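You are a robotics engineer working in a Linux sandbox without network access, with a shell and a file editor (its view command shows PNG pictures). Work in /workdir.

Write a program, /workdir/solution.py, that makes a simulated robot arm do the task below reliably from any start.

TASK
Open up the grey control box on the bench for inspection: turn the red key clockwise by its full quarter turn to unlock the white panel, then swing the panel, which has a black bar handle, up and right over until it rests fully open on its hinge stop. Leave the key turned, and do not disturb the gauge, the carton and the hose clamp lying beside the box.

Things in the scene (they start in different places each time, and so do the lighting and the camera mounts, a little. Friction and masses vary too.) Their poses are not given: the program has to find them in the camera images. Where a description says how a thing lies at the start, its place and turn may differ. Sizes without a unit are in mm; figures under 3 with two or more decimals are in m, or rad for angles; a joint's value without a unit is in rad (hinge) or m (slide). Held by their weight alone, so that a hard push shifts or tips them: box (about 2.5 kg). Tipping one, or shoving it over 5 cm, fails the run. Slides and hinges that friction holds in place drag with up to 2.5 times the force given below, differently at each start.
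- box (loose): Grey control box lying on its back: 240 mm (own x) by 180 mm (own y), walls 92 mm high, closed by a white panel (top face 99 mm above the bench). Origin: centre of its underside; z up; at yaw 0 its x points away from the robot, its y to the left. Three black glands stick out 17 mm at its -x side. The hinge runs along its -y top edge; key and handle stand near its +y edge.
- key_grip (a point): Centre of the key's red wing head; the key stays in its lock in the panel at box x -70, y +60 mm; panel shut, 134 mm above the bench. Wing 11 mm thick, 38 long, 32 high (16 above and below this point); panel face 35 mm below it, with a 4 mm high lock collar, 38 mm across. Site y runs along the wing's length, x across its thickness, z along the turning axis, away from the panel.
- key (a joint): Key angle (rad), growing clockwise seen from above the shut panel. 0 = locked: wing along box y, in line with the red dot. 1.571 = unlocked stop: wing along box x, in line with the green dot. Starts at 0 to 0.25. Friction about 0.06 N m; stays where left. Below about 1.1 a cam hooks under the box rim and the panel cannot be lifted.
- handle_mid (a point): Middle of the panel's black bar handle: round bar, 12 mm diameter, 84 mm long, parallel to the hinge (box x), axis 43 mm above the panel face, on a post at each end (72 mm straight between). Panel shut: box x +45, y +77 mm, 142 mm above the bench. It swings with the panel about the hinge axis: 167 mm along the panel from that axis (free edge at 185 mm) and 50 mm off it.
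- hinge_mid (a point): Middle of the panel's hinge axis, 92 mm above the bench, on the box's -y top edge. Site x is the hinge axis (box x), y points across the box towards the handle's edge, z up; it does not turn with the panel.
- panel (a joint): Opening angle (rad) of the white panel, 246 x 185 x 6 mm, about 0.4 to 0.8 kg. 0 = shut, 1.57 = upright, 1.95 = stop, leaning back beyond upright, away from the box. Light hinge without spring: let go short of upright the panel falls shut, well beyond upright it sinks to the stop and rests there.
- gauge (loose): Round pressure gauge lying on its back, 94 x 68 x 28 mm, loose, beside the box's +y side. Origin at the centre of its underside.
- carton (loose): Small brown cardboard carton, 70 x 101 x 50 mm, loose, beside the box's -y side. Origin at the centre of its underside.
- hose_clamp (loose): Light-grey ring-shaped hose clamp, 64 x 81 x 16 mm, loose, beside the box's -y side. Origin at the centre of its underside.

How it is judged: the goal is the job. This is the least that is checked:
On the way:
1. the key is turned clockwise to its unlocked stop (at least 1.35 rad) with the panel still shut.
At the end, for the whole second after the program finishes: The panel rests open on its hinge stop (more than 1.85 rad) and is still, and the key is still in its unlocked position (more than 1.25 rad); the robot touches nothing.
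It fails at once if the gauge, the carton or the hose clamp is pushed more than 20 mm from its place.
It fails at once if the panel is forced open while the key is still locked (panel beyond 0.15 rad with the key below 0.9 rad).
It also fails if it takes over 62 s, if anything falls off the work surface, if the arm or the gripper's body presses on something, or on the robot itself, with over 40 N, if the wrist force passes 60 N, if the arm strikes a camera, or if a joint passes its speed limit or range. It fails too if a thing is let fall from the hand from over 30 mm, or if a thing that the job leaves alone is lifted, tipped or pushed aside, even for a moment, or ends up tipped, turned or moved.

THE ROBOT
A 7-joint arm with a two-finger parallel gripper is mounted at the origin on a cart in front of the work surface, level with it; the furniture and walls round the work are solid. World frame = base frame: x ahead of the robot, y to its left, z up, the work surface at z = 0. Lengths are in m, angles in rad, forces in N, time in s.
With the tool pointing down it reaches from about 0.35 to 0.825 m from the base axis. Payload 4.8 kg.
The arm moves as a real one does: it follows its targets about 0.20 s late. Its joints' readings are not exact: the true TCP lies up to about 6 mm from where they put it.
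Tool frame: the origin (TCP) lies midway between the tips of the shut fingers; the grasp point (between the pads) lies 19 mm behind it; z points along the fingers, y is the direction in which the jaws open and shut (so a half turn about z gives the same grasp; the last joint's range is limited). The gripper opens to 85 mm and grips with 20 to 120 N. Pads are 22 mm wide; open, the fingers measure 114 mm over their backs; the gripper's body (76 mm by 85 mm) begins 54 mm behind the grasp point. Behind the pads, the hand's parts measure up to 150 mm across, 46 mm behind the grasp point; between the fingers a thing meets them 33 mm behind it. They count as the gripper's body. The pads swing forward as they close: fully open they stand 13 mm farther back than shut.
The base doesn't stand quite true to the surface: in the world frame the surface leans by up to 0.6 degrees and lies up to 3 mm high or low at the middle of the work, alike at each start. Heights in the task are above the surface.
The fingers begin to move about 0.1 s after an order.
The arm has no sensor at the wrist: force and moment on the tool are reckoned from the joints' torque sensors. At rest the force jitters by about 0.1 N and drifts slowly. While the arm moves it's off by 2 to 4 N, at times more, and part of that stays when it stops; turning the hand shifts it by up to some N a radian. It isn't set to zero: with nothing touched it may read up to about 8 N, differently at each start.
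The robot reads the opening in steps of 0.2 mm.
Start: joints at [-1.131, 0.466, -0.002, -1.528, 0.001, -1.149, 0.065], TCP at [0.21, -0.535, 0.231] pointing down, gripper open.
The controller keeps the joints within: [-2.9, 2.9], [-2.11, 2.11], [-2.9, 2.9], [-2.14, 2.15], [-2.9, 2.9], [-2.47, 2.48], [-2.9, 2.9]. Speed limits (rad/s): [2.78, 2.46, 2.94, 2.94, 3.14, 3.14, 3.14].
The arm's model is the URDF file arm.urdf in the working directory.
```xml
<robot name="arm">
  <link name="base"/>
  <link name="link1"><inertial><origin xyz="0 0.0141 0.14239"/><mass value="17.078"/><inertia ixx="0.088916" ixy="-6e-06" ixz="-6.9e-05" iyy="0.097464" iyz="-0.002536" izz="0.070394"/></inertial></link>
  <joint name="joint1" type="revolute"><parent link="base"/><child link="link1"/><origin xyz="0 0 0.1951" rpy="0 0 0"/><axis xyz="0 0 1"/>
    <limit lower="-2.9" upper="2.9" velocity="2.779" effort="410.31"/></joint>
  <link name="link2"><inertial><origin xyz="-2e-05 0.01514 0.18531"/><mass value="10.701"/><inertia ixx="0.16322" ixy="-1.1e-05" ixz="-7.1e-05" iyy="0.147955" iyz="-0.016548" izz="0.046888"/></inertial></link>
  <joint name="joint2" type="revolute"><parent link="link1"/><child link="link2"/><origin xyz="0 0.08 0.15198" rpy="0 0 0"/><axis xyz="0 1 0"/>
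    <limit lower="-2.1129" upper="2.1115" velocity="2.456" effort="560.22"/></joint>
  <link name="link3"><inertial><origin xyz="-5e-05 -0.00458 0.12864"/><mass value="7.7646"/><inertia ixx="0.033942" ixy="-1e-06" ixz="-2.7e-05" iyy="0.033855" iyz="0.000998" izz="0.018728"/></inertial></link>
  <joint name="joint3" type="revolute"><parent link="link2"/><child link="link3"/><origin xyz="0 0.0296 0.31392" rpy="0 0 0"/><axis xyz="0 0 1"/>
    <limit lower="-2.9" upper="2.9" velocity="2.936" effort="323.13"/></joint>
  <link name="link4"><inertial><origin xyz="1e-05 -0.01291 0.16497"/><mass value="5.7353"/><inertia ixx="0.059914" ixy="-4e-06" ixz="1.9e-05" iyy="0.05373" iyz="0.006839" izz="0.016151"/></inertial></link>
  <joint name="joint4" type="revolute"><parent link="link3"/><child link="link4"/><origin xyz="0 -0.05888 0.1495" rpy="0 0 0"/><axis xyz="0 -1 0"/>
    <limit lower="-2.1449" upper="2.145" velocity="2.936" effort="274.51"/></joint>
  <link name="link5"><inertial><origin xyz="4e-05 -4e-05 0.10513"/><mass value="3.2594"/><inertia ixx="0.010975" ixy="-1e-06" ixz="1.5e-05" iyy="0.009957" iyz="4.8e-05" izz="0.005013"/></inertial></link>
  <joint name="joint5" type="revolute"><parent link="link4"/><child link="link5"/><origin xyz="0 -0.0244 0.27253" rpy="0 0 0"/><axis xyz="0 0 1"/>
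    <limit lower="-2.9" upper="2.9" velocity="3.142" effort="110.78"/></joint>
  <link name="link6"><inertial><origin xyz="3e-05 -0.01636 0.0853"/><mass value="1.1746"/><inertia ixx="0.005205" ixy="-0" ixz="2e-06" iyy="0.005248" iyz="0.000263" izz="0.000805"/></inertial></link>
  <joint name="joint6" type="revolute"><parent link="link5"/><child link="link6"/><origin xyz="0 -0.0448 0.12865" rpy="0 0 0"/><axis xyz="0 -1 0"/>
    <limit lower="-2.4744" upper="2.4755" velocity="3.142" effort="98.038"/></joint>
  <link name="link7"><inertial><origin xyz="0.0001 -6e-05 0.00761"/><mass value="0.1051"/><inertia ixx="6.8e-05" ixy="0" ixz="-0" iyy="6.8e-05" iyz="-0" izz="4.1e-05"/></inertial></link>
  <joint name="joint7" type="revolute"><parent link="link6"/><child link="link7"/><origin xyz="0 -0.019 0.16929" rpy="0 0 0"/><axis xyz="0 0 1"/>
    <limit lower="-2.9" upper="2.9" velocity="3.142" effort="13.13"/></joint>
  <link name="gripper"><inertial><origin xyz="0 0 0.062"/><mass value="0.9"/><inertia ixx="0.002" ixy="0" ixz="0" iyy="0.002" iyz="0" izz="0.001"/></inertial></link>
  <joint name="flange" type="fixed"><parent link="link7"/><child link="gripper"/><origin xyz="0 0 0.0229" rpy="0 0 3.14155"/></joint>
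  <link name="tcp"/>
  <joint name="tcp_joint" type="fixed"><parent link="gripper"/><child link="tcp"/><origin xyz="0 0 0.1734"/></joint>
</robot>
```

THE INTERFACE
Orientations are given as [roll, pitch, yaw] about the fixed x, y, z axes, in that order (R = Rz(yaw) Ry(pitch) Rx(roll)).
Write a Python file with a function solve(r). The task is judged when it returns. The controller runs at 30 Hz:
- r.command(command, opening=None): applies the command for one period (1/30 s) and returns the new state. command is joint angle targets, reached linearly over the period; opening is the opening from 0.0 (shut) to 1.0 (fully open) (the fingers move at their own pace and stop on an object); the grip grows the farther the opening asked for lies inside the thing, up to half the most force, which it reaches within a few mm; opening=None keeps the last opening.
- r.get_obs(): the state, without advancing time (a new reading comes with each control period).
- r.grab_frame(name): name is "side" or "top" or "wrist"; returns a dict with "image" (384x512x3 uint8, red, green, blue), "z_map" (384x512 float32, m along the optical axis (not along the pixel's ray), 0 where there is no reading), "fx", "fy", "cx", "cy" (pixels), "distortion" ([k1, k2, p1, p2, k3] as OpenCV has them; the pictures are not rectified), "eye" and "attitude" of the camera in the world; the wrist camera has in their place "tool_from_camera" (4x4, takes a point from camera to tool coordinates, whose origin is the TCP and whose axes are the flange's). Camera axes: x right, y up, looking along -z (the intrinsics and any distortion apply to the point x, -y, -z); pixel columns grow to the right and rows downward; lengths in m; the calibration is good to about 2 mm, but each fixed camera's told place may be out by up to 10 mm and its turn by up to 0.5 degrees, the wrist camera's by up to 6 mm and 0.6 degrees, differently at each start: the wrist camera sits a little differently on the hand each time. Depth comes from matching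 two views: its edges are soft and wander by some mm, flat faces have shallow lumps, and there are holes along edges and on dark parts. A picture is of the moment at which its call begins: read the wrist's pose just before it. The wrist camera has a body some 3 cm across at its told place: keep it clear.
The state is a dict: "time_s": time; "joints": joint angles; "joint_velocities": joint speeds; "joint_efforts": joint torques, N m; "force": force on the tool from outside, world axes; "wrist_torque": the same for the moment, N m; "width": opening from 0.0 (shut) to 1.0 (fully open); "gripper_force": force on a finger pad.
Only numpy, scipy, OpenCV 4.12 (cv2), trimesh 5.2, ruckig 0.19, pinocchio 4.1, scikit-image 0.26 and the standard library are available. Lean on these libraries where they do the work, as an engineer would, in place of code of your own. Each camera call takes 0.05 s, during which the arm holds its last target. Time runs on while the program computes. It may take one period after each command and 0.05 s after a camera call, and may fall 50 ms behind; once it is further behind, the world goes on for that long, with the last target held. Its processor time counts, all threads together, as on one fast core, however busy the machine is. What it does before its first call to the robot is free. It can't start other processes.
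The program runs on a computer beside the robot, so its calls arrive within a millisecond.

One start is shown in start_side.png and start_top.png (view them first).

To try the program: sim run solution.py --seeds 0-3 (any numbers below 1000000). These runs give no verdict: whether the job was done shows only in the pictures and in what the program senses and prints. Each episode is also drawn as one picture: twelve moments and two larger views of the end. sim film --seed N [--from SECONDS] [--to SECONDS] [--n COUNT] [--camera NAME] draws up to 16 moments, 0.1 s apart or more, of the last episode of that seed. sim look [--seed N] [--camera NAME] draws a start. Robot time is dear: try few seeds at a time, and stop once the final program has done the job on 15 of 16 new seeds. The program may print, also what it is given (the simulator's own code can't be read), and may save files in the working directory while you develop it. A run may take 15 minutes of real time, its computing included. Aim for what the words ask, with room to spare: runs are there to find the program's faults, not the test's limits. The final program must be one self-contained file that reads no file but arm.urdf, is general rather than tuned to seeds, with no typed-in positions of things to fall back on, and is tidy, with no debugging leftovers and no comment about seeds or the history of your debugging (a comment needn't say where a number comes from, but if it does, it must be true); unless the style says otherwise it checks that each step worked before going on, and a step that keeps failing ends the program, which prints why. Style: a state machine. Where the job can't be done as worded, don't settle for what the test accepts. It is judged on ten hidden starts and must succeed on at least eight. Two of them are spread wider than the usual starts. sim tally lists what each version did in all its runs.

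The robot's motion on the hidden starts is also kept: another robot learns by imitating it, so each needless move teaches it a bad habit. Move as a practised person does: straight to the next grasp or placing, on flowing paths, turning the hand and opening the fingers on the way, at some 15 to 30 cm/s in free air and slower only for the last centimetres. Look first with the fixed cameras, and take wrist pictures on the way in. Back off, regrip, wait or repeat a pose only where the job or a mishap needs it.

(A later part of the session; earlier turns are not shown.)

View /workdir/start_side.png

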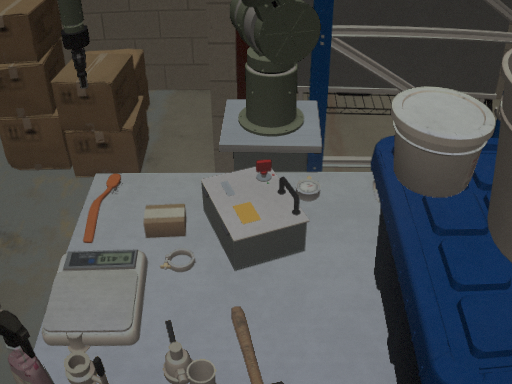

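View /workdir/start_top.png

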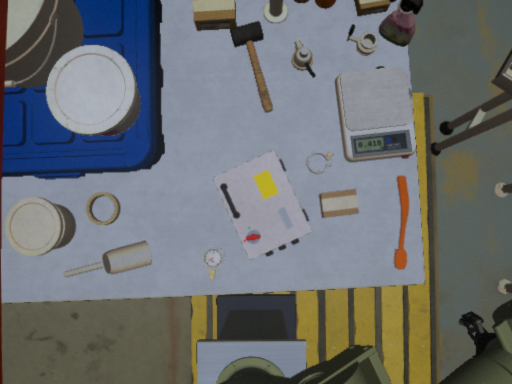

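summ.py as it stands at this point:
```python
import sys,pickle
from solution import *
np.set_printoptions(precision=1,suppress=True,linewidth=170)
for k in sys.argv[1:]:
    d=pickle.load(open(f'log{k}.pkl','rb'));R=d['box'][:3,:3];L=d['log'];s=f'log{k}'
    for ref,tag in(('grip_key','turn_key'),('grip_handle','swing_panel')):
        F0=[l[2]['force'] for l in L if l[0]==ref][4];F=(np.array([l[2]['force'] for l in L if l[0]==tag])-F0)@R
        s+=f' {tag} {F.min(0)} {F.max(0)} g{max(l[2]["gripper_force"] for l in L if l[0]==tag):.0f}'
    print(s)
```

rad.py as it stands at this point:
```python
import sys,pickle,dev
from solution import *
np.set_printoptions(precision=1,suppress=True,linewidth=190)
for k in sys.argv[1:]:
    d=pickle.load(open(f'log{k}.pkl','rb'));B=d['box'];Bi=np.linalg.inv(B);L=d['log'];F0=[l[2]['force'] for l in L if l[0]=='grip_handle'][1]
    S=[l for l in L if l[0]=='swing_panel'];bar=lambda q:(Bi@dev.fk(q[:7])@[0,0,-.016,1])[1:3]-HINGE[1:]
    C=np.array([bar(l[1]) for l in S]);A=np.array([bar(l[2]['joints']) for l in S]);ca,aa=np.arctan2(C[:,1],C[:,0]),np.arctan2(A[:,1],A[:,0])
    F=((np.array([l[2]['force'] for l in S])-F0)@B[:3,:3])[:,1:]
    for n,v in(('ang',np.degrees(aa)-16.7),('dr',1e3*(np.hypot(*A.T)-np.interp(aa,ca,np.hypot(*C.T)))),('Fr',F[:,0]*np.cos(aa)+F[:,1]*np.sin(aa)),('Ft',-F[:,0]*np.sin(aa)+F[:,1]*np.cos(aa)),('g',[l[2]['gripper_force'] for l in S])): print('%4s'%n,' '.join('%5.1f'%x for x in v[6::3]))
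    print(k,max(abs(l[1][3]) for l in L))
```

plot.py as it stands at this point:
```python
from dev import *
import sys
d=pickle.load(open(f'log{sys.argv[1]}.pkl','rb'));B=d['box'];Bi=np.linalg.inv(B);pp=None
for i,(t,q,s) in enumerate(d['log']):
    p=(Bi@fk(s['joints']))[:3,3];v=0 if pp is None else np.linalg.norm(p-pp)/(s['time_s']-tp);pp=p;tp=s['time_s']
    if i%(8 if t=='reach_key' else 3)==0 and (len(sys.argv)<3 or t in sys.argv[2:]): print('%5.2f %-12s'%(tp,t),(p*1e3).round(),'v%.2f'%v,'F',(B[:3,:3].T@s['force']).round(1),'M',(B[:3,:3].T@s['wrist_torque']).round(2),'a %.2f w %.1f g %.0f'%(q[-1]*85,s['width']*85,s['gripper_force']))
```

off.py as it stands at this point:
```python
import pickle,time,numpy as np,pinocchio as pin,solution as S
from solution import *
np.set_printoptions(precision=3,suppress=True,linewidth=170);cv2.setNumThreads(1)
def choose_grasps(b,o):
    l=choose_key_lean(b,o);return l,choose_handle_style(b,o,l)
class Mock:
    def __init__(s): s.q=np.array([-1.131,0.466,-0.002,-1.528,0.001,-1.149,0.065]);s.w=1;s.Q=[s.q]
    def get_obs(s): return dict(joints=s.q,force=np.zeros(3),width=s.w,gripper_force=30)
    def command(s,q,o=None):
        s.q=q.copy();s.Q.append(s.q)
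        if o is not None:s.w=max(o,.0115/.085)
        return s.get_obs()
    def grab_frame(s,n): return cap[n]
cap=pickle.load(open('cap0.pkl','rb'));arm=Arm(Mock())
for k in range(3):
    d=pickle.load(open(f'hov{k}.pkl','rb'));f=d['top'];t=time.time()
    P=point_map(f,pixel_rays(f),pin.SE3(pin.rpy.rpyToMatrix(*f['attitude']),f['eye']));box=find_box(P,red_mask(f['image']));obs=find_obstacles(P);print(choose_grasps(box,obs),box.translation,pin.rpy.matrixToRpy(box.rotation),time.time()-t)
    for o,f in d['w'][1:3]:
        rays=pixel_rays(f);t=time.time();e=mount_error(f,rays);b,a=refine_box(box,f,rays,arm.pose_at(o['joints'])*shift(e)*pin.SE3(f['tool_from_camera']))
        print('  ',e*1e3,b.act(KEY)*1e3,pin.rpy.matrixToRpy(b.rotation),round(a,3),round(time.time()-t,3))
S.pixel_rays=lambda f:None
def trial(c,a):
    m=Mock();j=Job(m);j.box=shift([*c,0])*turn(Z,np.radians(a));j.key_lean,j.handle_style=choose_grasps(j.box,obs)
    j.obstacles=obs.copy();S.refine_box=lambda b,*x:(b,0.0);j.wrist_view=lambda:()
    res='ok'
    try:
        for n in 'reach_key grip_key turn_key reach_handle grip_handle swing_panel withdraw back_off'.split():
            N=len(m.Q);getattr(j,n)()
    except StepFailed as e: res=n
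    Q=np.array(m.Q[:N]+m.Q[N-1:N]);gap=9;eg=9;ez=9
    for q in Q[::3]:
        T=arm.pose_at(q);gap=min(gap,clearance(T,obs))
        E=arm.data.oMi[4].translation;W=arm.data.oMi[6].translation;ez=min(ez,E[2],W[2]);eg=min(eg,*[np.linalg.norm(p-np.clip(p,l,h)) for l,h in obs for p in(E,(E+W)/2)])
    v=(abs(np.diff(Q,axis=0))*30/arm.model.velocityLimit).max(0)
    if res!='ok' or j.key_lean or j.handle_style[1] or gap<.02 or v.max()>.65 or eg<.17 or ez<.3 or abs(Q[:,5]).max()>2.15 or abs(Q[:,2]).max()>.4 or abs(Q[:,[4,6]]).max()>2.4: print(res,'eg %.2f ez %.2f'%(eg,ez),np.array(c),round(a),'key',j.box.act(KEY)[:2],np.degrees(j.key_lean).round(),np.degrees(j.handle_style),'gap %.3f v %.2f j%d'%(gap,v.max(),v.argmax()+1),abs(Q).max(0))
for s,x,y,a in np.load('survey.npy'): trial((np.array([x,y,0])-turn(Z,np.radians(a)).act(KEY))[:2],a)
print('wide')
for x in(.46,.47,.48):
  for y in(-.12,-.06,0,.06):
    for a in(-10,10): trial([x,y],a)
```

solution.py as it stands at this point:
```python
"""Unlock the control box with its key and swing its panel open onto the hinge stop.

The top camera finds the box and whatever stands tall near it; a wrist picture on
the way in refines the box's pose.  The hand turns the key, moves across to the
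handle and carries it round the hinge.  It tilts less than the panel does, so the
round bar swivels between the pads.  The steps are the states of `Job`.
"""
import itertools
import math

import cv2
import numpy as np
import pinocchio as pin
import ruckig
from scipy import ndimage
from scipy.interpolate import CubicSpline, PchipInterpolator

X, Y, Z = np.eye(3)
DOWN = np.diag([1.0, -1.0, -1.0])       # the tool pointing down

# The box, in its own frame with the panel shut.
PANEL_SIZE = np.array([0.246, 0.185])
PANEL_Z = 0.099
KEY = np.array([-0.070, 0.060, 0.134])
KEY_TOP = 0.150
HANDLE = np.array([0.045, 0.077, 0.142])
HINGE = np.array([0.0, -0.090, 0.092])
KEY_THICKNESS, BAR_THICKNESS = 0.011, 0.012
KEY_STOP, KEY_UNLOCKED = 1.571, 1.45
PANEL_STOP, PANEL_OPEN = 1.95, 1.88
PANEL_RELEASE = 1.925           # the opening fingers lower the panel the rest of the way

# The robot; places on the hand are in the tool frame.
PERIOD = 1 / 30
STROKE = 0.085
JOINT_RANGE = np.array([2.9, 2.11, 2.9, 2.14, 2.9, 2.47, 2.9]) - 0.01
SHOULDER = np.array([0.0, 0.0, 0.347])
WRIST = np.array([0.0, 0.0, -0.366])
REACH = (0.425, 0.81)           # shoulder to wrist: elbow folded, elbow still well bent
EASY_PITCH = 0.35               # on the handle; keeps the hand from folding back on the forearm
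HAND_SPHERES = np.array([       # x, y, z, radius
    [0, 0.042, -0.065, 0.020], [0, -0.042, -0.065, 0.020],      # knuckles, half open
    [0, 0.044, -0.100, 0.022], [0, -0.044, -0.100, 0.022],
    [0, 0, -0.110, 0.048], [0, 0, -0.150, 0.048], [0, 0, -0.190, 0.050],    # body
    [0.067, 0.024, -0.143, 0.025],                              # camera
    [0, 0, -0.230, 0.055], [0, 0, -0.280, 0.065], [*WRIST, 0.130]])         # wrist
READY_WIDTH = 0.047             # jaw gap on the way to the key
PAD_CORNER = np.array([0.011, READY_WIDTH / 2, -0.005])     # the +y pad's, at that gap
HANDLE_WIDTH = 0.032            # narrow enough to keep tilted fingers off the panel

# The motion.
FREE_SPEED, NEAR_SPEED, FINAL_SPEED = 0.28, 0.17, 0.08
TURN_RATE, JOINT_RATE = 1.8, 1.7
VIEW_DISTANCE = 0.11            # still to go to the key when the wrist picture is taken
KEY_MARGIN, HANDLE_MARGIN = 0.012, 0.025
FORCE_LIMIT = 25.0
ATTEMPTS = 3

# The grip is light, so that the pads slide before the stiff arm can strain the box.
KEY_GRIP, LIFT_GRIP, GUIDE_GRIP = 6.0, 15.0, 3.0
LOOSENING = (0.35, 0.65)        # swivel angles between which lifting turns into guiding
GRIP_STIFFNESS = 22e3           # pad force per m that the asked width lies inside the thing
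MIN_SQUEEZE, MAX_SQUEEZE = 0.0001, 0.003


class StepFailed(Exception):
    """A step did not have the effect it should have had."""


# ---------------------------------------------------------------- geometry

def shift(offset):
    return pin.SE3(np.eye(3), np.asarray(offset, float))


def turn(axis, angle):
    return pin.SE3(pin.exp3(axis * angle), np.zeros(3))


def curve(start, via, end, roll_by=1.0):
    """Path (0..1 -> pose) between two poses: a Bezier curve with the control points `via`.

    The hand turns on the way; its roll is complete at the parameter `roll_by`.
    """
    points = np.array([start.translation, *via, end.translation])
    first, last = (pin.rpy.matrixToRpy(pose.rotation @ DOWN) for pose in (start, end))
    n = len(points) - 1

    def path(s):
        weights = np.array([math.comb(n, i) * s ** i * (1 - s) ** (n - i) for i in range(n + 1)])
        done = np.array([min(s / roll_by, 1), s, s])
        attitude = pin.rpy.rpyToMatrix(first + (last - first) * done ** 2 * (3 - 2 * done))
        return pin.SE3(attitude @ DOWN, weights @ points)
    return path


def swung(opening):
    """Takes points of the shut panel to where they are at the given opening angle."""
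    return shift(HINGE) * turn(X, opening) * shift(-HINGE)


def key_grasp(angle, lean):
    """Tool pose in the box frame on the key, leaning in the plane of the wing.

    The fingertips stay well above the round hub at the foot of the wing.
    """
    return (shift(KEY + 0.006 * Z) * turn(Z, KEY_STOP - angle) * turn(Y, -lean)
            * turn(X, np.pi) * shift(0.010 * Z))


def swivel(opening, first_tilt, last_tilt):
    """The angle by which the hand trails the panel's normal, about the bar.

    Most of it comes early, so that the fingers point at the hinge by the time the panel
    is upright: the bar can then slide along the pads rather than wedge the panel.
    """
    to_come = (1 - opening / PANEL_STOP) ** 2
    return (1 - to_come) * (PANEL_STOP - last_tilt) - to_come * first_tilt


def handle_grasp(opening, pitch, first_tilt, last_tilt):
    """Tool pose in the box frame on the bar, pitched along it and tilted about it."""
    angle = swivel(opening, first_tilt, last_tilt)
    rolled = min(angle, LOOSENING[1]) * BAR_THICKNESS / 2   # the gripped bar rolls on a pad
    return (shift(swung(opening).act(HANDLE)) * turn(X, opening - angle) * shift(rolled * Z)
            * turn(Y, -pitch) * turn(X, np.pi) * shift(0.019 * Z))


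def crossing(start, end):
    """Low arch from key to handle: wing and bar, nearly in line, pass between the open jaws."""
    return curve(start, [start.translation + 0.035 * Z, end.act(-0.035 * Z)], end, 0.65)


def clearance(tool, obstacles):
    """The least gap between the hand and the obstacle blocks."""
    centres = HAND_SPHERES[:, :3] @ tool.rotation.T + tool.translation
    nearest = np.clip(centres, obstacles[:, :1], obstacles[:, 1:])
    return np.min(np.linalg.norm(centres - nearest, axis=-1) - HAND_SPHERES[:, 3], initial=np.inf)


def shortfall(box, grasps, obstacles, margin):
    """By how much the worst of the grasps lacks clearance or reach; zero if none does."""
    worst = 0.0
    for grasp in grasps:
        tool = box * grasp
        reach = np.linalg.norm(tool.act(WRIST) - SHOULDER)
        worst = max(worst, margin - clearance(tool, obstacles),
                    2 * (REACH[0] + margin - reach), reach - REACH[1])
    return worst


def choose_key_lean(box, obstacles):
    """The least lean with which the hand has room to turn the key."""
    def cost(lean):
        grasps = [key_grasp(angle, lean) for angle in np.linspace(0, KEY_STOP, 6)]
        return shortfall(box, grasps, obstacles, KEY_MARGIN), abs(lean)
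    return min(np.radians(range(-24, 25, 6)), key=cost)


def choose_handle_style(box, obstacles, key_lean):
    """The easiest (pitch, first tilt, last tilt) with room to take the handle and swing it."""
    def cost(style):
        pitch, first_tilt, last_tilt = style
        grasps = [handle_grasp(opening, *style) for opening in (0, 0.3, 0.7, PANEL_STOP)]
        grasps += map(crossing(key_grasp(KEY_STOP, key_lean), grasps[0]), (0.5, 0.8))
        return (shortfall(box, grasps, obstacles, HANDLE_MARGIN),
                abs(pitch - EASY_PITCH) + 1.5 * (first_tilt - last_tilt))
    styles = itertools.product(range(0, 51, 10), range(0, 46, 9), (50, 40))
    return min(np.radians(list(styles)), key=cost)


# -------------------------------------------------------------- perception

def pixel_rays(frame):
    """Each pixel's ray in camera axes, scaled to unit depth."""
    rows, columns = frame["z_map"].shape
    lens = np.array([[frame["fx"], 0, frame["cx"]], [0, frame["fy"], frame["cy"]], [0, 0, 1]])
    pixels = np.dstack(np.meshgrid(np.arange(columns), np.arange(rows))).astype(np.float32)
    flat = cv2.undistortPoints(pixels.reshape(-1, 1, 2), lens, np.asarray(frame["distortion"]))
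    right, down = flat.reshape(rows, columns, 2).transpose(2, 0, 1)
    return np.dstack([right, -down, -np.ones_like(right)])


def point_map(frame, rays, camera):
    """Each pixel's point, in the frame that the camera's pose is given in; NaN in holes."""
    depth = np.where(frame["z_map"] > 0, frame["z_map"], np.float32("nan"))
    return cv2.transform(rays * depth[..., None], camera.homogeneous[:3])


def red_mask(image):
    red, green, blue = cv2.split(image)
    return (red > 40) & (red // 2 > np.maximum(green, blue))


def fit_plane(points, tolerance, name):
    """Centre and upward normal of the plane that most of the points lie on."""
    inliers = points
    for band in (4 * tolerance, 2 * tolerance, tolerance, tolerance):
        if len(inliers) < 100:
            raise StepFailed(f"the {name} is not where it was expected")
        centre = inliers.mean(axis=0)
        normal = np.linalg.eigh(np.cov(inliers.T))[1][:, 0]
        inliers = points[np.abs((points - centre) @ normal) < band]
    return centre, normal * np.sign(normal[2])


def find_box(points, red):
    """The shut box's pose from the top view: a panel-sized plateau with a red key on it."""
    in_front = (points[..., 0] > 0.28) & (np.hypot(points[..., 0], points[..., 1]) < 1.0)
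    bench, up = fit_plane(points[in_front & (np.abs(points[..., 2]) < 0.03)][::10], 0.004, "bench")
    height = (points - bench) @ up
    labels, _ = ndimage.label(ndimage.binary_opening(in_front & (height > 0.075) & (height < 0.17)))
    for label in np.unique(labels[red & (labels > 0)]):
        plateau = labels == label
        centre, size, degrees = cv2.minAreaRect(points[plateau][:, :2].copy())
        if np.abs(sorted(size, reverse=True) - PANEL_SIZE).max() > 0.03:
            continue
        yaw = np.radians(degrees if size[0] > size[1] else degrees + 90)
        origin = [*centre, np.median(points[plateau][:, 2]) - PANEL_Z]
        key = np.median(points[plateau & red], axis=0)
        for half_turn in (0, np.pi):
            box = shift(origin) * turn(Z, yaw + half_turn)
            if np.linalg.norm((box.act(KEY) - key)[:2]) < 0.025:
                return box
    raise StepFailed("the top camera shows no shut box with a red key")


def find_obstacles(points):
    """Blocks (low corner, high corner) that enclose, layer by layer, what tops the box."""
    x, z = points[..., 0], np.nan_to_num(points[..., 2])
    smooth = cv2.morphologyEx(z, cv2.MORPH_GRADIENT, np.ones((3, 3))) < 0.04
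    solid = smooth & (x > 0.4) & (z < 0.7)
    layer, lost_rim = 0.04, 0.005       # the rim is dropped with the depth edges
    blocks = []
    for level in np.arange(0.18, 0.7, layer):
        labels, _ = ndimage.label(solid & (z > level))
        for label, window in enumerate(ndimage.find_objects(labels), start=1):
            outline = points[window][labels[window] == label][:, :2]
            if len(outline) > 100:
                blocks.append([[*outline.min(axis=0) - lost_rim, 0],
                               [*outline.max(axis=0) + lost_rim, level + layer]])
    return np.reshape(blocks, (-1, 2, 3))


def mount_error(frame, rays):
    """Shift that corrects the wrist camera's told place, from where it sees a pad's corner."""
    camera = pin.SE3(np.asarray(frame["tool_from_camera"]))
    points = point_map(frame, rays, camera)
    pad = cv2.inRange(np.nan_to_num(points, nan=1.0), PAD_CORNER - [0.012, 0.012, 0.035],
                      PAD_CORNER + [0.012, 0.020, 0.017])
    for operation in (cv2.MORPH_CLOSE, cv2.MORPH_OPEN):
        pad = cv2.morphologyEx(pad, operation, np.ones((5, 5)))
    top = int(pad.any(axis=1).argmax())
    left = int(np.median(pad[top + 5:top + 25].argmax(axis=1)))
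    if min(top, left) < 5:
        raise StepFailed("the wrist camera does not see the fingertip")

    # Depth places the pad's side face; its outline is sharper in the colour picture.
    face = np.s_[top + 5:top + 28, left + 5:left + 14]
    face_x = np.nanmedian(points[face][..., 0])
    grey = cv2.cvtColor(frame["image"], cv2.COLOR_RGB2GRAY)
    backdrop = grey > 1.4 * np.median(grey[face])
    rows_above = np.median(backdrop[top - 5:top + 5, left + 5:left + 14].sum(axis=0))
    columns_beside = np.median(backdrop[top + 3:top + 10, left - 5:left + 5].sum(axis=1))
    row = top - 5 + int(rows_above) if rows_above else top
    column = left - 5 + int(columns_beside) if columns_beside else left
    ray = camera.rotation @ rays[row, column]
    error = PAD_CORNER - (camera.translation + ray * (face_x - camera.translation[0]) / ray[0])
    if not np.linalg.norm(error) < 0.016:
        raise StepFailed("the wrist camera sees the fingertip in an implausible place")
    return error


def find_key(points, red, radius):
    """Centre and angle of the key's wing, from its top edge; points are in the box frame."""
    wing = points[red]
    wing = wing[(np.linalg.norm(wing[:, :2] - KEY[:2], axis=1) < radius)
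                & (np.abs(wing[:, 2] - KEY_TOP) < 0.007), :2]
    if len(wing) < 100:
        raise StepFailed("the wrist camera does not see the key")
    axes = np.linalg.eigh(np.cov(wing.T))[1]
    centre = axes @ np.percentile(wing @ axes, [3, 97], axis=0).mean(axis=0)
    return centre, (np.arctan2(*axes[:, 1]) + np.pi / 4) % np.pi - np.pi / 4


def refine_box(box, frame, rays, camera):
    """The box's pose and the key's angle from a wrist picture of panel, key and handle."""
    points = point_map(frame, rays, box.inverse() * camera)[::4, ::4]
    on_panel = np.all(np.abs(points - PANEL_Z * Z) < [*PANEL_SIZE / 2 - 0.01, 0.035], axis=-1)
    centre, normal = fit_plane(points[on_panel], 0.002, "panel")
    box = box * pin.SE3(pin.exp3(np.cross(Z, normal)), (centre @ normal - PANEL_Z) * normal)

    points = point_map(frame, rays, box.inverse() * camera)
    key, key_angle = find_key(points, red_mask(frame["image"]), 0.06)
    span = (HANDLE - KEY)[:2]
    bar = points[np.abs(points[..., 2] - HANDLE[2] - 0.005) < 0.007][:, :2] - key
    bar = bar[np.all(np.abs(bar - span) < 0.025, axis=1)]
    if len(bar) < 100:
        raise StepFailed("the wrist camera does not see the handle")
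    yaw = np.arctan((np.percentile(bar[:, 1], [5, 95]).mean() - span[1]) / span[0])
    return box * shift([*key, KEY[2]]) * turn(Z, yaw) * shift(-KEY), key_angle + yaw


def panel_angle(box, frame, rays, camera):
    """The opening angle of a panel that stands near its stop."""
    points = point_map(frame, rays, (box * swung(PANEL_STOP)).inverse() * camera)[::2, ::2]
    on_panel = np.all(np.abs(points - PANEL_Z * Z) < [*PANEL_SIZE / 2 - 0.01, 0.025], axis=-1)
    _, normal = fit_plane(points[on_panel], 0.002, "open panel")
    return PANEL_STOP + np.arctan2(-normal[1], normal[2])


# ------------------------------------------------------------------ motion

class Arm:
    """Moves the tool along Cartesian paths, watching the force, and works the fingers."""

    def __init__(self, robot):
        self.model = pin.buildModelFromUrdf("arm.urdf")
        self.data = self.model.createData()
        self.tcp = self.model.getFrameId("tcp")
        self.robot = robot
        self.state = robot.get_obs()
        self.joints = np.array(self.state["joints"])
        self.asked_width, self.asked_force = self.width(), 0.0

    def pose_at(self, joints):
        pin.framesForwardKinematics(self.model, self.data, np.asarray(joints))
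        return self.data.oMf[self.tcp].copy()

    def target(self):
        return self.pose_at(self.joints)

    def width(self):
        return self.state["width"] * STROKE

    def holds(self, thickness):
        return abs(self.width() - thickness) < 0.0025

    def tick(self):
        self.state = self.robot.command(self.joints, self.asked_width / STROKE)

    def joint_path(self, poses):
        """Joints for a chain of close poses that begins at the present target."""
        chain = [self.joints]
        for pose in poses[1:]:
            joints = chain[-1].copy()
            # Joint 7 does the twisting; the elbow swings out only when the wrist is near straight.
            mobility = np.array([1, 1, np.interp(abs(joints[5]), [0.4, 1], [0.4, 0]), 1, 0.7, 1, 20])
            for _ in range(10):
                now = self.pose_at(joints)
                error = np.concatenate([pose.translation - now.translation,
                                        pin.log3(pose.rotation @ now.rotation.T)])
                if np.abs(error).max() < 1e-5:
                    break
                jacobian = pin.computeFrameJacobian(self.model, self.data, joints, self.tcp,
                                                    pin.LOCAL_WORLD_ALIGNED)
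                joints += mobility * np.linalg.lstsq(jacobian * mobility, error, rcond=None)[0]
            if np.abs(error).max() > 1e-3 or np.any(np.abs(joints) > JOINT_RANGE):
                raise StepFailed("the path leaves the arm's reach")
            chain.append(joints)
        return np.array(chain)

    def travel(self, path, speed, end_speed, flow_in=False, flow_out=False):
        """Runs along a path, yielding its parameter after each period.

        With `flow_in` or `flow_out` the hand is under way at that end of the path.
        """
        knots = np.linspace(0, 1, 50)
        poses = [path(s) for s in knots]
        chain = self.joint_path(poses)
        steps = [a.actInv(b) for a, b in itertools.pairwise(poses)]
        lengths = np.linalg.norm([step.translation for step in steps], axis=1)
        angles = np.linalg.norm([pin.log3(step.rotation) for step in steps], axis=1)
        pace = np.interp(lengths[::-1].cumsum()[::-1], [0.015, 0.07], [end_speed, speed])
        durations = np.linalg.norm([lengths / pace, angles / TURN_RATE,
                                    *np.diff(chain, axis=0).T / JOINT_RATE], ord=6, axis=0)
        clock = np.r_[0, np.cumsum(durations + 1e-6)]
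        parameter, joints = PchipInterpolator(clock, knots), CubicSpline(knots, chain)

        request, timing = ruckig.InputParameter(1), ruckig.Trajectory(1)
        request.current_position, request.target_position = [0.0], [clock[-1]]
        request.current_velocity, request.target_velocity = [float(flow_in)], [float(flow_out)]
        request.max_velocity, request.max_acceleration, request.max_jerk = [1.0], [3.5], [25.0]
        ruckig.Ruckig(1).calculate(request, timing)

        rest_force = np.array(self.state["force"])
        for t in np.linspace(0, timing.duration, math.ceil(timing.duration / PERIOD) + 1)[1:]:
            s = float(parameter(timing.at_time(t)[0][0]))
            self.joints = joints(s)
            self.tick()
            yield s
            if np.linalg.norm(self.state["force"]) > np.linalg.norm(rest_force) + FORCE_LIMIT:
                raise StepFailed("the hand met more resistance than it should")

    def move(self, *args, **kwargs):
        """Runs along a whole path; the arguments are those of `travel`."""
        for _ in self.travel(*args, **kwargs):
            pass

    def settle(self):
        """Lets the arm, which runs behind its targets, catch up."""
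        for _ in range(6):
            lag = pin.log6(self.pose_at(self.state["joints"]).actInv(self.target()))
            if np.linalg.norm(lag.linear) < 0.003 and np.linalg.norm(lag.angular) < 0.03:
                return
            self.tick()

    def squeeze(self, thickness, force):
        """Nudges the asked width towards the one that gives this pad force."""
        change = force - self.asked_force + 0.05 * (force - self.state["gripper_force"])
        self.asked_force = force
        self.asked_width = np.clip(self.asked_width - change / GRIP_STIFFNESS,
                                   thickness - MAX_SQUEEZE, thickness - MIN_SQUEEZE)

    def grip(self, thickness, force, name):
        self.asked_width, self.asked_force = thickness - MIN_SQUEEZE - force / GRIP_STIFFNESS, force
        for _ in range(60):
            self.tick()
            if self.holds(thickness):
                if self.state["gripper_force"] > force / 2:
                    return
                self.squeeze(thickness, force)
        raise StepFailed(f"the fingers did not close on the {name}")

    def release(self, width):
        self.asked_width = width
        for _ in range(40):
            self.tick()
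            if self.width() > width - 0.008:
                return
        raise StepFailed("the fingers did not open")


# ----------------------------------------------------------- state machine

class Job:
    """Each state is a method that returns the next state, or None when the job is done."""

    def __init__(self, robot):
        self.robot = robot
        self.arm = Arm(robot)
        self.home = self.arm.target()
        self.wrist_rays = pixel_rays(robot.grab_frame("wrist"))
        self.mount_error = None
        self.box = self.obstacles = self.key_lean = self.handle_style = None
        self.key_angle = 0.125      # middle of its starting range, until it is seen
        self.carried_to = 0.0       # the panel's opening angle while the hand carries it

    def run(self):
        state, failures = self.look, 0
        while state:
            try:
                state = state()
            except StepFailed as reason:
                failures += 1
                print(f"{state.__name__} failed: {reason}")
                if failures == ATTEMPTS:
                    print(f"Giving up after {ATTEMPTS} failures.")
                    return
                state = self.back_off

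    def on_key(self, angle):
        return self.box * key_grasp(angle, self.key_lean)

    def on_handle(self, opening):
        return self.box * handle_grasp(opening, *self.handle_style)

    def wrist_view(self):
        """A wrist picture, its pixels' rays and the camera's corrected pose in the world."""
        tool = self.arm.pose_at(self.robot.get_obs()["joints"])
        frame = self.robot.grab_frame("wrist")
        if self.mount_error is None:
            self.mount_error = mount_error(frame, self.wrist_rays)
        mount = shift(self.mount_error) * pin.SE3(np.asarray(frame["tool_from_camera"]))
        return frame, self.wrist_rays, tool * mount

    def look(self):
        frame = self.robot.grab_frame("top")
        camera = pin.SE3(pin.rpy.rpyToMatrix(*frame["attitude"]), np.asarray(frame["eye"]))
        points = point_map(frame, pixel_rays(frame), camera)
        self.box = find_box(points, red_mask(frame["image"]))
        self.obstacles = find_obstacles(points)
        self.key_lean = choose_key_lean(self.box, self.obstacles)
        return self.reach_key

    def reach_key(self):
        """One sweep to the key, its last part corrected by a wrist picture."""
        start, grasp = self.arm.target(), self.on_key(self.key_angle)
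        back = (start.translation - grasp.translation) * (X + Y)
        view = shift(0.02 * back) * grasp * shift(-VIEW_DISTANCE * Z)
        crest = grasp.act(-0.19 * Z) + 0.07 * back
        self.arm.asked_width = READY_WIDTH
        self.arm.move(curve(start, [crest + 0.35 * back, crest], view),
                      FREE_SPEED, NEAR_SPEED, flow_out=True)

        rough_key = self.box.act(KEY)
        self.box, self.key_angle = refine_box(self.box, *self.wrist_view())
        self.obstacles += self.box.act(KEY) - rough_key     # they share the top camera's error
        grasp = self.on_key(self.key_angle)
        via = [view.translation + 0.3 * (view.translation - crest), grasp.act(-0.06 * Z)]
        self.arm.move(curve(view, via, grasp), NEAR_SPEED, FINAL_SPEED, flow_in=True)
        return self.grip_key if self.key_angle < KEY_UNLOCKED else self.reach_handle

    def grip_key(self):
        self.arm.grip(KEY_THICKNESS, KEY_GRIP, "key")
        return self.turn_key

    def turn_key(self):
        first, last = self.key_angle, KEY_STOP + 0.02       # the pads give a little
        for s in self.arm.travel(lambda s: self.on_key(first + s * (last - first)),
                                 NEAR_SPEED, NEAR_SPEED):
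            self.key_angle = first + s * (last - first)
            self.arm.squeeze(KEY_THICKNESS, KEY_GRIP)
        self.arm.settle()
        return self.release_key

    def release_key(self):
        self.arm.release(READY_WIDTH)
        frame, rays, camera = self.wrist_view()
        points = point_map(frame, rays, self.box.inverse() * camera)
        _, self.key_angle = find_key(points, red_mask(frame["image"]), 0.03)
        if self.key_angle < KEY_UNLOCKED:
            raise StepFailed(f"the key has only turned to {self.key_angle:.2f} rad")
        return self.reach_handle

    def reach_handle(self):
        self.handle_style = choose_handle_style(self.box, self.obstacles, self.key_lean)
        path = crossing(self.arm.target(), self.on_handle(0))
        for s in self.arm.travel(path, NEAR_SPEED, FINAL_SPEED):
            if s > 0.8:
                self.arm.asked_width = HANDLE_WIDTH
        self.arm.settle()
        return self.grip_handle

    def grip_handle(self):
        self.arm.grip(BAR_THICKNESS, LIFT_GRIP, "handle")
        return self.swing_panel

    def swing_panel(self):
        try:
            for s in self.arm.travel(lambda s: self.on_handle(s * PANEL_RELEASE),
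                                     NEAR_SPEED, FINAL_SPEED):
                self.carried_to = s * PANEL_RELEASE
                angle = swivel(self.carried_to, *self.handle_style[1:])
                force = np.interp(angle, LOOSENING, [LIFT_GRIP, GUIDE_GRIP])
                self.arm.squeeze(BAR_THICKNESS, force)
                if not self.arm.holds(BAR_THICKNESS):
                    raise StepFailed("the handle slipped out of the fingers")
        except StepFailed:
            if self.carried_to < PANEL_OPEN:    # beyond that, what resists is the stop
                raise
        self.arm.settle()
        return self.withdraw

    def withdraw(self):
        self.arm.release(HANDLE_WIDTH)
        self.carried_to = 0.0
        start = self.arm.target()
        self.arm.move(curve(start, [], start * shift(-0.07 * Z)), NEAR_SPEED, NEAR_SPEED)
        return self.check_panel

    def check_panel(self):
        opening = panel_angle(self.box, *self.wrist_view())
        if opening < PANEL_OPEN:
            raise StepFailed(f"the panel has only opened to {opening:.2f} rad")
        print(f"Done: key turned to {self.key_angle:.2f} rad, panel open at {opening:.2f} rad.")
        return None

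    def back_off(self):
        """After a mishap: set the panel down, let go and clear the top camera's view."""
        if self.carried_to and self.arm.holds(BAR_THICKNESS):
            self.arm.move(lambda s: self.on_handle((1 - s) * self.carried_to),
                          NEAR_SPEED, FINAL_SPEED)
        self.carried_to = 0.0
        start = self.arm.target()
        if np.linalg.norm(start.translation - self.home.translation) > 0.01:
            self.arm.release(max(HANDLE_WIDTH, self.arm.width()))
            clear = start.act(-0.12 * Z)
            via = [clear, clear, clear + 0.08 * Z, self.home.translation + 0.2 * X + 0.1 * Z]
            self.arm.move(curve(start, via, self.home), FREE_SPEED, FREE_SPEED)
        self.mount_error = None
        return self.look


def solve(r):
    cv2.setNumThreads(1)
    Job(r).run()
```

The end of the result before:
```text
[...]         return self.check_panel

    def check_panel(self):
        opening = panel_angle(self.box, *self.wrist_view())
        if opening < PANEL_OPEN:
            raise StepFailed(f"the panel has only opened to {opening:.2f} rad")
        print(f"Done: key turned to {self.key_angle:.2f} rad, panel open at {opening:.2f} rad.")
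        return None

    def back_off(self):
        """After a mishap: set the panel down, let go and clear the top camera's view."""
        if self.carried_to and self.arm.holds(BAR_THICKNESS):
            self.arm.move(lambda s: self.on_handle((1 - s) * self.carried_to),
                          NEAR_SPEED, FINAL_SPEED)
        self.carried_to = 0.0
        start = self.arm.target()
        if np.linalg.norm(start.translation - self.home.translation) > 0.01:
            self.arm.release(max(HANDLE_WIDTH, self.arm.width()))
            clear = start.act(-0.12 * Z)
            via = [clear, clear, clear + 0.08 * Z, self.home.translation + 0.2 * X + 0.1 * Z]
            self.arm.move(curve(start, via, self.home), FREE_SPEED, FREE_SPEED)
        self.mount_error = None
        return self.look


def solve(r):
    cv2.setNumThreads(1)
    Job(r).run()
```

```bash
cd /workdir; python - <<'E'
s=open('solution.py').read()
def rep(a,b):
    global s
    assert s.count(a)==1,a
    s=s.replace(a,b)
a=s.index('            # Joint 7 does');b=s.index('            for _ in range(10)')
s=s[:a]+'            mobility = joint_mobility(joints)\n'+s[b:]
rep('class Arm:','''def joint_mobility(joints):
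    """How freely each joint is used.

    Joint 7 does the twisting.  Joint 3 swings the elbow out only to relieve a nearly
    straight wrist or a nearly folded elbow.
    """
    straight = np.interp(abs(joints[5]), [0.4, 1.0], [1, 0])
    folded = np.interp(abs(joints[3]), [1.95, 2.125], [0, 1])
    return np.array([1, 1, max(0.4 * straight, 0.7 * folded), 1 - folded, 0.7, 1, 20])


class Arm:''')
rep("range(-24, 25, 6)","range(0, 25, 6)")
rep("FORCE_LIMIT = 25.0","FORCE_LIMIT = 30.0")
open('solution.py','w').write(s)
s=open('off.py').read()
rep("j.key_lean or j.handle_style[1] or gap<.02","gap<.011 or j.box.act(KEY)[0]<.395")
rep("(.46,.47,.48)","(.45,.47,.49)")
open('off.py','w').write(s)
E
python off.py | tail -n +10 | cut -c1-150
```

```text
wide
ok eg 0.42 ez 0.47 [ 0.45 -0.12] -10 key [ 0.391 -0.049] 0.0 [10.  0. 50.] gap 0.189 v 0.49 j7 [1.131 0.79  0.092 2.109 0.684 1.782 1.464]
ok eg 0.40 ez 0.49 [ 0.45 -0.12] 10 key [ 0.371 -0.073] 0.0 [ 0.  0. 40.] gap 0.172 v 0.49 j7 [1.131 1.023 0.208 2.117 0.394 2.092 1.928]
ok eg 0.41 ez 0.47 [ 0.45 -0.06] -10 key [0.391 0.011] 0.0 [10.  0. 50.] gap 0.146 v 0.49 j7 [1.131 0.687 0.109 2.111 0.711 1.686 1.318]
ok eg 0.39 ez 0.47 [ 0.45 -0.06] 10 key [ 0.371 -0.013] 0.0 [ 0.  0. 50.] gap 0.128 v 0.49 j7 [1.131 1.038 0.26  2.118 0.5   2.123 1.79 ]
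ok eg 0.40 ez 0.47 [0.45 0.  ] -10 key [0.391 0.071] 0.0 [10.  0. 50.] gap 0.107 v 0.49 j7 [1.131 0.608 0.068 2.108 0.748 1.6   1.151]
ok eg 0.38 ez 0.47 [0.45 0.  ] 10 key [0.371 0.047] 0.0 [ 0.  0. 50.] gap 0.090 v 0.49 j7 [1.131 0.912 0.237 2.118 0.497 1.981 1.619]
ok eg 0.39 ez 0.47 [0.45 0.06] -10 key [0.391 0.131] 0.0 [10.  0. 50.] gap 0.074 v 0.49 j7 [1.131 0.532 0.035 2.092 0.788 1.517 0.979]
ok eg 0.37 ez 0.47 [0.45 0.06] 10 key [0.371 0.107] 0.0 [ 0.  0. 50.] gap 0.058 v 0.49 j7 [1.131 0.817 0.158 2.117 0.525 1.869 1.426]
ok eg 0.43 ez 0.47 [ 0.47 -0.12] 10 key [ 0.391 -0.073] 0.0 [10.  0. 50.] gap 0.196 v 0.49 j7 [1.131 1.11  0.076 2.107 0.657 2.119 1.868]
ok eg 0.37 ez 0.47 [ 0.47 -0.06] 10 key [ 0.391 -0.013] 0.0 [ 0.  0. 50.] gap 0.115 v 0.49 j7 [1.131 1.11  0.114 2.112 0.58  2.18  1.731]
ok eg 0.41 ez 0.47 [0.47 0.  ] 10 key [0.391 0.047] 0.0 [10.  0. 50.] gap 0.115 v 0.49 j7 [1.131 0.857 0.096 2.11  0.656 1.85  1.571]
ok eg 0.40 ez 0.47 [0.47 0.06] 10 key [0.391 0.107] 0.0 [10.  0. 50.] gap 0.063 v 0.49 j7 [1.131 0.77  0.04  2.102 0.689 1.752 1.397]
back_off eg 0.41 ez 0.47 [ 0.49 -0.12] 10 key [ 0.411 -0.073] 0.0 [10.  0. 50.] gap 0.187 v 0.49 j7 [1.131 1.174 0.013 2.076 0.713 2.164 1.837]
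```

```bash
cd /workdir; rm log_*; cat solution.py tail.py > t.py; sim run t.py --seeds 2,32,13; L=$(ls log_*.pkl | sed 's/log//; s/.pkl//'); python summ.py $L; python rad.py $L; python plot.py $(echo $L | cut -d' ' -f1) | cut -c1-72,95-
```

```text
seed 2: ran (13.18 s)
  peaks (forces smoothed over 0.04 s; joint_speed as a share of its limit): {'wrist_N': 9.32, 'joint_speed': 0.48}
  printed:
    Done: key turned to 1.58 rad, panel open at 1.93 rad.
    log _489_-47 box [ 0.489 -0.047 -0.004] yaw -10.1 mount [ 4.348 -1.6    1.873] lean 0.0 [10.  0. 50.]
seed 32: ran (14.12 s)
  peaks (forces smoothed over 0.04 s; joint_speed as a share of its limit): {'wrist_N': 8.2, 'joint_speed': 0.5}
  printed:
    Done: key turned to 1.56 rad, panel open at 1.94 rad.
    log _567_80 box [ 0.567  0.08  -0.006] yaw -5.9 mount [-0.43  -0.088  5.438] lean 0.0 [20. 36. 50.]
seed 13: ran (13.88 s)
  peaks (forces smoothed over 0.04 s; joint_speed as a share of its limit): {'wrist_N': 19.91, 'joint_speed': 0.51}
  printed:
    Done: key turned to 1.59 rad, panel open at 1.93 rad.
    log _623_46 box [ 0.623  0.046 -0.003] yaw -7.6 mount [ 0.315 -3.776  4.623] lean 6.0 [20.  9. 50.]
seed 2 drawn, picture: /workdir/pics/film_16_2.png
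seed 13 drawn, picture: /workdir/pics/film_16_13.png
seed 32 drawn, picture: /workdir/pics/film_16_32.png
3 run
log_489_-47 turn_key [-0.4 -4.5 -1.5] [5.7 3.3 4.6] g8 swing_panel [-2.6 -6.2 -7.8] [4.9 3.5 9. ] g13
log_567_80 turn_key [-2.1 -3.6 -2.7] [7.4 3.6 1.4] g9 swing_panel [-5.1 -3.8 -9.3] [2.6 6.8 6.1] g14
log_623_46 turn_key [-7.1 -7.3 -7.1] [ 4.7  3.3 19.1] g11 swing_panel [ -6.   -6.3 -12.1] [3.6 5.1 4.9] g14
 ang  -1.1  -0.9   1.1   5.4  11.7  18.0  23.8  29.4  34.9  40.6  46.2  51.8  57.5  63.2  68.8  74.3  79.8  85.3  90.8  95.8 100.1 103.6 106.6 109.0 110.2
  dr   0.5   0.4  -0.4  -0.9  -1.5  -0.6   0.2   0.4   0.5   0.7   1.3   1.9   2.7   5.3   7.2   7.8   7.8   7.7   7.2   6.2   5.3   4.9   4.7   4.3   3.0
  Fr  -1.8   1.9   0.6   1.1  -4.0  -5.6  -4.4  -5.4  -6.2  -5.4  -3.9  -2.6  -3.1  -3.2  -1.0  -2.9   2.5   5.1   8.2   6.4   7.4   6.2   7.4   7.5   6.2
  Ft   0.1  -4.7  -6.4  -5.8  -3.1  -5.8  -3.8  -6.2  -4.7  -2.0  -3.9  -3.0  -1.7  -0.1  -2.8  -2.2  -3.6  -1.0  -2.6   0.8   1.0  -0.2   1.7   1.7   1.6
   g  11.9  12.2  12.4  12.7  13.2  13.0  12.6  10.0   6.0   3.3   3.0   3.0   3.0   3.0   3.0   3.1   3.4   3.5   3.5   3.4   3.4   3.4   3.3   3.2   3.2
_489_-47 2.0703733323480935
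 ang  -2.5  -2.3  -0.9   2.5   7.6  13.2  18.9  24.2  29.4  34.1  39.3  45.5  52.4  58.3  64.0  69.8  75.4  80.9  86.5  91.9  96.8 100.9 104.4 107.2 109.4
  dr  -0.7  -0.5  -0.3   0.3   1.2   2.8   3.6   3.9   3.7   4.6   4.5   3.1   1.2   0.9   1.3   3.3   4.9   5.2   4.9   4.2   3.4   2.6   2.2   1.7   1.1
  Fr  -5.0   1.6  -3.2  -2.3  -4.2  -5.5  -4.1  -3.6  -5.0  -5.3  -0.9   5.4   4.9   1.5  -6.9  -6.6  -3.2  -3.7   1.9   6.1   6.2   5.7   4.6   3.8   4.0
  Ft  -3.0  -2.2  -4.2  -6.8  -4.7  -4.4  -3.0  -5.7  -4.0  -5.4  -5.7  -2.8  -3.0  -2.0  -4.0  -2.6  -0.4  -1.1  -1.0  -1.7   0.6  -0.8   0.3  -0.6   1.4
   g  13.0  13.6  14.3  14.3  14.2  13.7  13.3  13.1  13.3  13.3  13.0   8.0   4.7   4.2   3.6   3.6   3.5   3.5   3.5   3.1   2.7   2.6   2.5   2.5   2.4
_567_80 1.892598536662808
 ang  -1.4  -1.0   0.9   5.2  11.1  16.8  22.7  28.7  34.6  40.6  46.4  52.0  57.6  63.2  68.9  74.4  79.8  85.3  90.8  95.9 100.2 103.8 106.9 109.3 110.6
  dr  -0.4  -0.6  -1.3  -1.5  -0.3   3.6   4.2   2.5   1.1   0.5   0.7   1.1   1.5   1.8   3.8   6.9   8.4   8.4   8.2   7.6   6.7   6.1   5.7   5.2   3.8
  Fr  -2.1   1.3   2.6  -1.6  -9.1  -6.7   0.9   0.7   1.1   0.6  -4.8  -6.0  -6.6  -7.9  -9.4  -6.9  -8.4   1.8   6.0   4.7   3.9   4.4   4.3   4.4   2.6
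  Ft  -2.6  -4.9  -7.1  -7.6  -4.8  -5.2  -4.5  -5.3  -3.9  -3.1  -2.3  -2.7  -0.6  -2.3  -2.2   0.2   1.5   2.0   0.1   2.3   2.0   2.1   3.5   4.5   2.7
   g  13.2  13.8  13.6  13.8  13.2  12.1  12.6  12.9  10.5   7.1   4.6   4.4   4.6   4.9   4.9   4.8   4.8   5.1   4.2   3.5   3.2   3.1   3.0   2.7   2.5
_623_46 1.8141608678351497
 0.13 reach_key    [-184. -529.  239.] v0.00 F [-0.3  0.1 -2.4] M [ 0.07w 84.9 g 0
 0.40 reach_key    [-184. -528.  240.] v0.03 F [-0.2 -0.9 -1.4] M [-0.01w 58.7 g 0
 0.67 reach_key    [-177. -484.  248.] v0.25 F [-0.3 -0.8 -3.9] M [ 0.14w 47.0 g 0
 0.93 reach_key    [-160. -417.  270.] v0.27 F [-0.3 -2.8 -3.8] M [ 0.28w 47.0 g 0
 1.20 reach_key    [-144. -346.  284.] v0.28 F [-0.5  0.8 -2. ] M [ 0.06w 47.0 g 0
 1.47 reach_key    [-129. -275.  297.] v0.28 F [ 0.6 -1.2 -3.6] M [ 0.28w 47.0 g 0
 1.73 reach_key    [-115. -203.  306.] v0.27 F [-1.9  1.5 -3.2] M [ 0.18w 47.0 g 0
 2.00 reach_key    [-101. -134.  310.] v0.26 F [-0.7  1.3 -2.3] M [ 0.12w 47.0 g 0
 2.27 reach_key    [-91. -71. 310.] v0.23 F [-0.6  0.9 -2.1] M [ 0.14  07.0 g 0
 2.53 reach_key    [-84. -14. 298.] v0.22 F [-2.   2.  -4.1] M [0.14 0.2 g 0
 2.85 reach_key    [-69.  39. 266.] v0.17 F [-2.9  0.8 -3.6] M [ 0.12  07.0 g 0
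 3.12 reach_key    [-67.  53. 230.] v0.16 F [-1.   0.9 -1.6] M [0.01 0.0 g 0
 3.38 reach_key    [-69.  59. 188.] v0.15 F [ 0.3  1.  -2.4] M [0.01 0.1 g 0
 3.65 reach_key    [-70.  62. 156.] v0.10 F [-1.8  0.7 -1.5] M [0.01 0.0 g 0
 3.92 reach_key    [-71.  60. 135.] v0.06 F [-1.9  1.  -0.4] M [-0.05 -07.0 g 0
 3.98 grip_key     [-71.  60. 132.] v0.04 F [-1.6  0.9 -1.8] M [0.   0.0 g 0
 4.08 grip_key     [-71.  60. 130.] v0.01 F [-0.4  0.4 -1.4] M [0.01 0.0 g 0
 4.18 grip_key     [-70.  60. 130.] v0.00 F [-1.  -0.1 -0.5] M [ 0.02  08.8 g 0
 4.28 grip_key     [-70.  60. 130.] v0.00 F [-10.9   5.2   7.2] M [0.94 3.9 g 6
 4.38 turn_key     [-70.  60. 130.] v0.00 F [-0.5  2.8  2.9] M [0.39 0.3 g 8
 4.48 turn_key     [-70.  60. 130.] v0.00 F [-0.4  3.   2.9] M [0.38 0.3 g 8
 4.58 turn_key     [-70.  60. 130.] v0.00 F [-0.7  3.6  3.9] M [0.34 0.2 g 8
 4.68 turn_key     [-70.  60. 130.] v0.00 F [0.2 1.5 2.7] M [0.32 0.03 08
 4.78 turn_key     [-70.  60. 130.] v0.00 F [ 3.8  1.4 -1.6] M [ 0.12 -00.9 g 8
 4.88 turn_key     [-70.  60. 130.] v0.00 F [ 5.4 -1.  -0.6] M [-0.25 -00.9 g 8
 4.98 turn_key     [-70.  60. 130.] v0.00 F [ 3.2 -0.6 -1.3] M [-0.34 -00.9 g 8
 5.08 turn_key     [-70.  60. 130.] v0.00 F [ 3.5 -1.1 -1.8] M [-0.35 -00.9 g 8
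 5.18 turn_key     [-70.  60. 130.] v0.00 F [ 2.5 -1.8 -0.9] M [-0.42 -00.9 g 8
 5.28 turn_key     [-70.  60. 130.] v0.00 F [ 1.7 -1.7 -1. ] M [-0.45 -00.9 g 8
 5.38 turn_key     [-70.  60. 130.] v0.00 F [ 0.6 -2.3 -1.2] M [-0.47 -00.9 g 8
 5.48 turn_key     [-70.  60. 130.] v0.00 F [ 1.4 -2.9 -0.2] M [-0.54 -00.9 g 8
 5.58 turn_key     [-70.  60. 130.] v0.00 F [ 0.4 -2.3 -0.2] M [-0.58 -00.9 g 8
 5.68 turn_key     [-70.  60. 130.] v0.00 F [ 1.8 -3.7  0.3] M [-0.59 -00.9 g 7
 5.78 turn_key     [-70.  60. 130.] v0.00 F [ 1.8 -3.4  1.9] M [-0.72 -00.9 g 7
 5.88 release_key  [-70.  60. 130.] v0.00 F [ 1.5 -3.8  1.4] M [-0.64 -00.9 g 7
 5.98 release_key  [-70.  60. 130.] v0.00 F [-1.1  0.4 -0.5] M [ 0.04 -09.2 g 0
 6.08 release_key  [-70.  60. 130.] v0.00 F [-0.9  0.9 -0.7] M [ 0.03 -03.9 g 0
 6.23 reach_handle [-70.  60. 130.] v0.00 F [-0.6  0.9 -0.7] M [ 0.02 -07.0 g 0
 6.33 reach_handle [-70.  60. 130.] v0.00 F [-0.4  0.7 -0.8] M [ 0.03 -07.0 g 0
 6.43 reach_handle [-70.  60. 130.] v0.00 F [-0.5  0.7 -0.7] M [ 0.03 -07.0 g 0
 6.53 reach_handle [-71.  60. 131.] v0.03 F [ 0.3  0.3 -1. ] M [ 0.05 -07.0 g 0
 6.63 reach_handle [-72.  58. 134.] v0.06 F [-2.5  0.6 -2.3] M [ 0.08  07.0 g 0
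 6.73 reach_handle [-60.  60. 143.] v0.19 F [ 0.1  0.6 -3.9] M [0.25 0.0 g 0
 6.83 reach_handle [-43.  65. 152.] v0.19 F [-0.8 -0.  -1.5] M [ 0.16 -07.0 g 0
 6.93 reach_handle [-25.  68. 157.] v0.19 F [-1.5  1.2 -2. ] M [ 0.18 -07.0 g 0
 7.03 reach_handle [ -9.  69. 156.] v0.16 F [-1.8 -0.  -0.9] M [ 0.1  -07.0 g 0
 7.13 reach_handle [  5.  71. 151.] v0.14 F [-0.6  1.6 -1.4] M [ 0.04  07.0 g 0
 7.23 reach_handle [ 17.  72. 145.] v0.13 F [-2.7 -0.6 -2.3] M [ 0.2  -07.0 g 0
 7.33 reach_handle [ 27.  74. 140.] v0.11 F [-1.6  1.5 -4. ] M [ 0.23 -03.5 g 0
 7.43 reach_handle [ 35.  75. 136.] v0.09 F [-0.1  1.2 -1.7] M [ 0.1   02.1 g 0
 7.53 reach_handle [ 42.  77. 133.] v0.07 F [-0.7 -0.6 -2.3] M [ 0.23  01.9 g 0
 7.63 reach_handle [ 46.  77. 128.] v0.05 F [-1.6  0.  -2.4] M [ 0.2   01.9 g 0
 7.73 grip_handle  [ 47.  77. 125.] v0.03 F [-0.5  0.1 -3.4] M [ 0.26  01.9 g 0
 7.83 grip_handle  [ 47.  77. 123.] v0.01 F [-0.8  0.5 -3.4] M [ 0.21  08.4 g 0
 7.93 grip_handle  [ 48.  78. 123.] v0.00 F [-0.6 -2.6 -2.6] M [-0.47  03.9 g 3
 8.03 swing_panel  [ 48.  78. 123.] v0.00 F [-1.4 -1.5 -3.8] M [-0.03  01.4 g 11
 8.13 swing_panel  [ 48.  78. 123.] v0.00 F [-1.4 -1.6 -3.5] M [-0.09  01.4 g 11
 8.23 swing_panel  [ 48.  78. 123.] v0.00 F [-1.5 -1.6 -3.4] M [-0.09  01.4 g 12
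 8.33 swing_panel  [ 48.  77. 124.] v0.02 F [ 1.9  3.3 -7.1] M [ 0.82 -01.4 g 12
 8.43 swing_panel  [ 47.  75. 129.] v0.08 F [ 4.   2.7 -8.9] M [ 0.8  -01.4 g 12
 8.53 swing_panel  [ 48.  70. 141.] v0.16 F [-1.5  3.3 -8. ] M [0.84 0.3 g 13
 8.63 swing_panel  [ 49.  61. 158.] v0.20 F [-2.3 -1.9 -7.7] M [ 0.21  01.4 g 13
 8.73 swing_panel  [ 50.  52. 175.] v0.18 F [ -1.4  -1.1 -11. ] M [ 0.08w 11.4 g 13
 8.83 swing_panel  [ 50.  43. 189.] v0.17 F [-0.  -0.7 -8.8] M [-0.08  01.4 g 13
 8.93 swing_panel  [ 50.  31. 202.] v0.17 F [  2.3   0.9 -11.2] M [ 0.11w 11.4 g 10
 9.03 swing_panel  [ 50.  19. 214.] v0.17 F [  0.5   0.  -10.8] M [ 0.18w 11.5 g 6
 9.13 swing_panel  [ 50.   6. 224.] v0.17 F [ 1.8 -1.1 -8.7] M [ 0.22 -01.7 g 3
 9.23 swing_panel  [ 50.  -8. 233.] v0.17 F [ 2.8  1.9 -8.3] M [ 0.26 -01.7 g 3
 9.33 swing_panel  [ 50. -23. 241.] v0.17 F [ 3.1  2.  -6.6] M [ 0.13 -01.7 g 3
 9.43 swing_panel  [ 49. -39. 248.] v0.17 F [ 1.   1.  -6.5] M [ 0.03 -01.7 g 3
 9.53 swing_panel  [ 49. -55. 254.] v0.17 F [-1.4 -0.3 -6.2] M [ 0.07  01.7 g 3
 9.63 swing_panel  [ 48. -72. 259.] v0.17 F [ 1.2  2.8 -4.3] M [-0.18  01.7 g 3
 9.73 swing_panel  [ 48. -88. 260.] v0.17 F [ 1.6  2.5 -5.9] M [ 0.07 -01.7 g 3
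 9.83 swing_panel  [  48. -105.  259.] v0.17 F [ 1.1  3.5 -0.2] M [ 0.29w 11.7 g 3
 9.93 swing_panel  [  48. -121.  257.] v0.17 F [-0.4  0.1  2.1] M [ 0.24w 11.7 g 4
10.03 swing_panel  [  48. -137.  252.] v0.16 F [-1.4  0.2  5.5] M [ 0.02w 11.7 g 4
10.13 swing_panel  [  48. -151.  247.] v0.14 F [ 1.  -3.   2.6] M [ 0.03w 11.7 g 3
10.23 swing_panel  [  47. -162.  241.] v0.12 F [-0.1 -4.1  3.1] M [-0.17w 11.7 g 3
10.33 swing_panel  [  47. -171.  236.] v0.10 F [-0.1 -2.8  2.4] M [-0.18w 11.7 g 3
10.43 swing_panel  [  47. -178.  231.] v0.08 F [-0.1 -5.3  2.2] M [-0.28w 11.7 g 3
10.53 swing_panel  [  47. -184.  227.] v0.06 F [-1.5 -5.6  2.1] M [-0.49w 11.7 g 3
10.63 swing_panel  [  48. -186.  224.] v0.03 F [ 0.8 -4.8  1. ] M [-0.38w 11.7 g 3
10.73 withdraw     [  48. -185.  222.] v0.01 F [ 1.5 -3.7  1.4] M [-0.39w 11.7 g 3
10.83 withdraw     [  48. -184.  223.] v0.01 F [ 0.4 -2.5 -1.7] M [-0.6 w 20.1 g 1
10.93 withdraw     [  48. -184.  223.] v0.01 F [ 0.8 -1.5 -2.8] M [-0.33w 31.8 g 0
11.03 withdraw     [  48. -184.  223.] v0.00 F [ 1.  -2.1 -2.6] M [-0.38w 31.9 g 0
11.13 withdraw     [  48. -184.  224.] v0.01 F [ 1.  -0.8 -2.3] M [-0.36w 31.9 g 0
11.23 withdraw     [  48. -186.  227.] v0.05 F [-0.3 -0.5 -2. ] M [-0.41w 31.9 g 0
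11.33 withdraw     [  47. -192.  232.] v0.10 F [ 0.5 -1.5 -1.9] M [-0.44w 31.9 g 0
11.43 withdraw     [  45. -202.  240.] v0.15 F [-1.3 -0.8 -2.3] M [-0.38w 31.9 g 0
11.53 withdraw     [  42. -215.  248.] v0.15 F [-0.2  0.  -3.2] M [-0.26w 31.9 g 0
11.63 withdraw     [  40. -225.  256.] v0.12 F [-0.4  0.9 -2.6] M [-0.25w 31.9 g 0
11.73 withdraw     [  38. -232.  262.] v0.07 F [ 0.8 -0.4 -1.9] M [-0.34w 31.9 g 0
```

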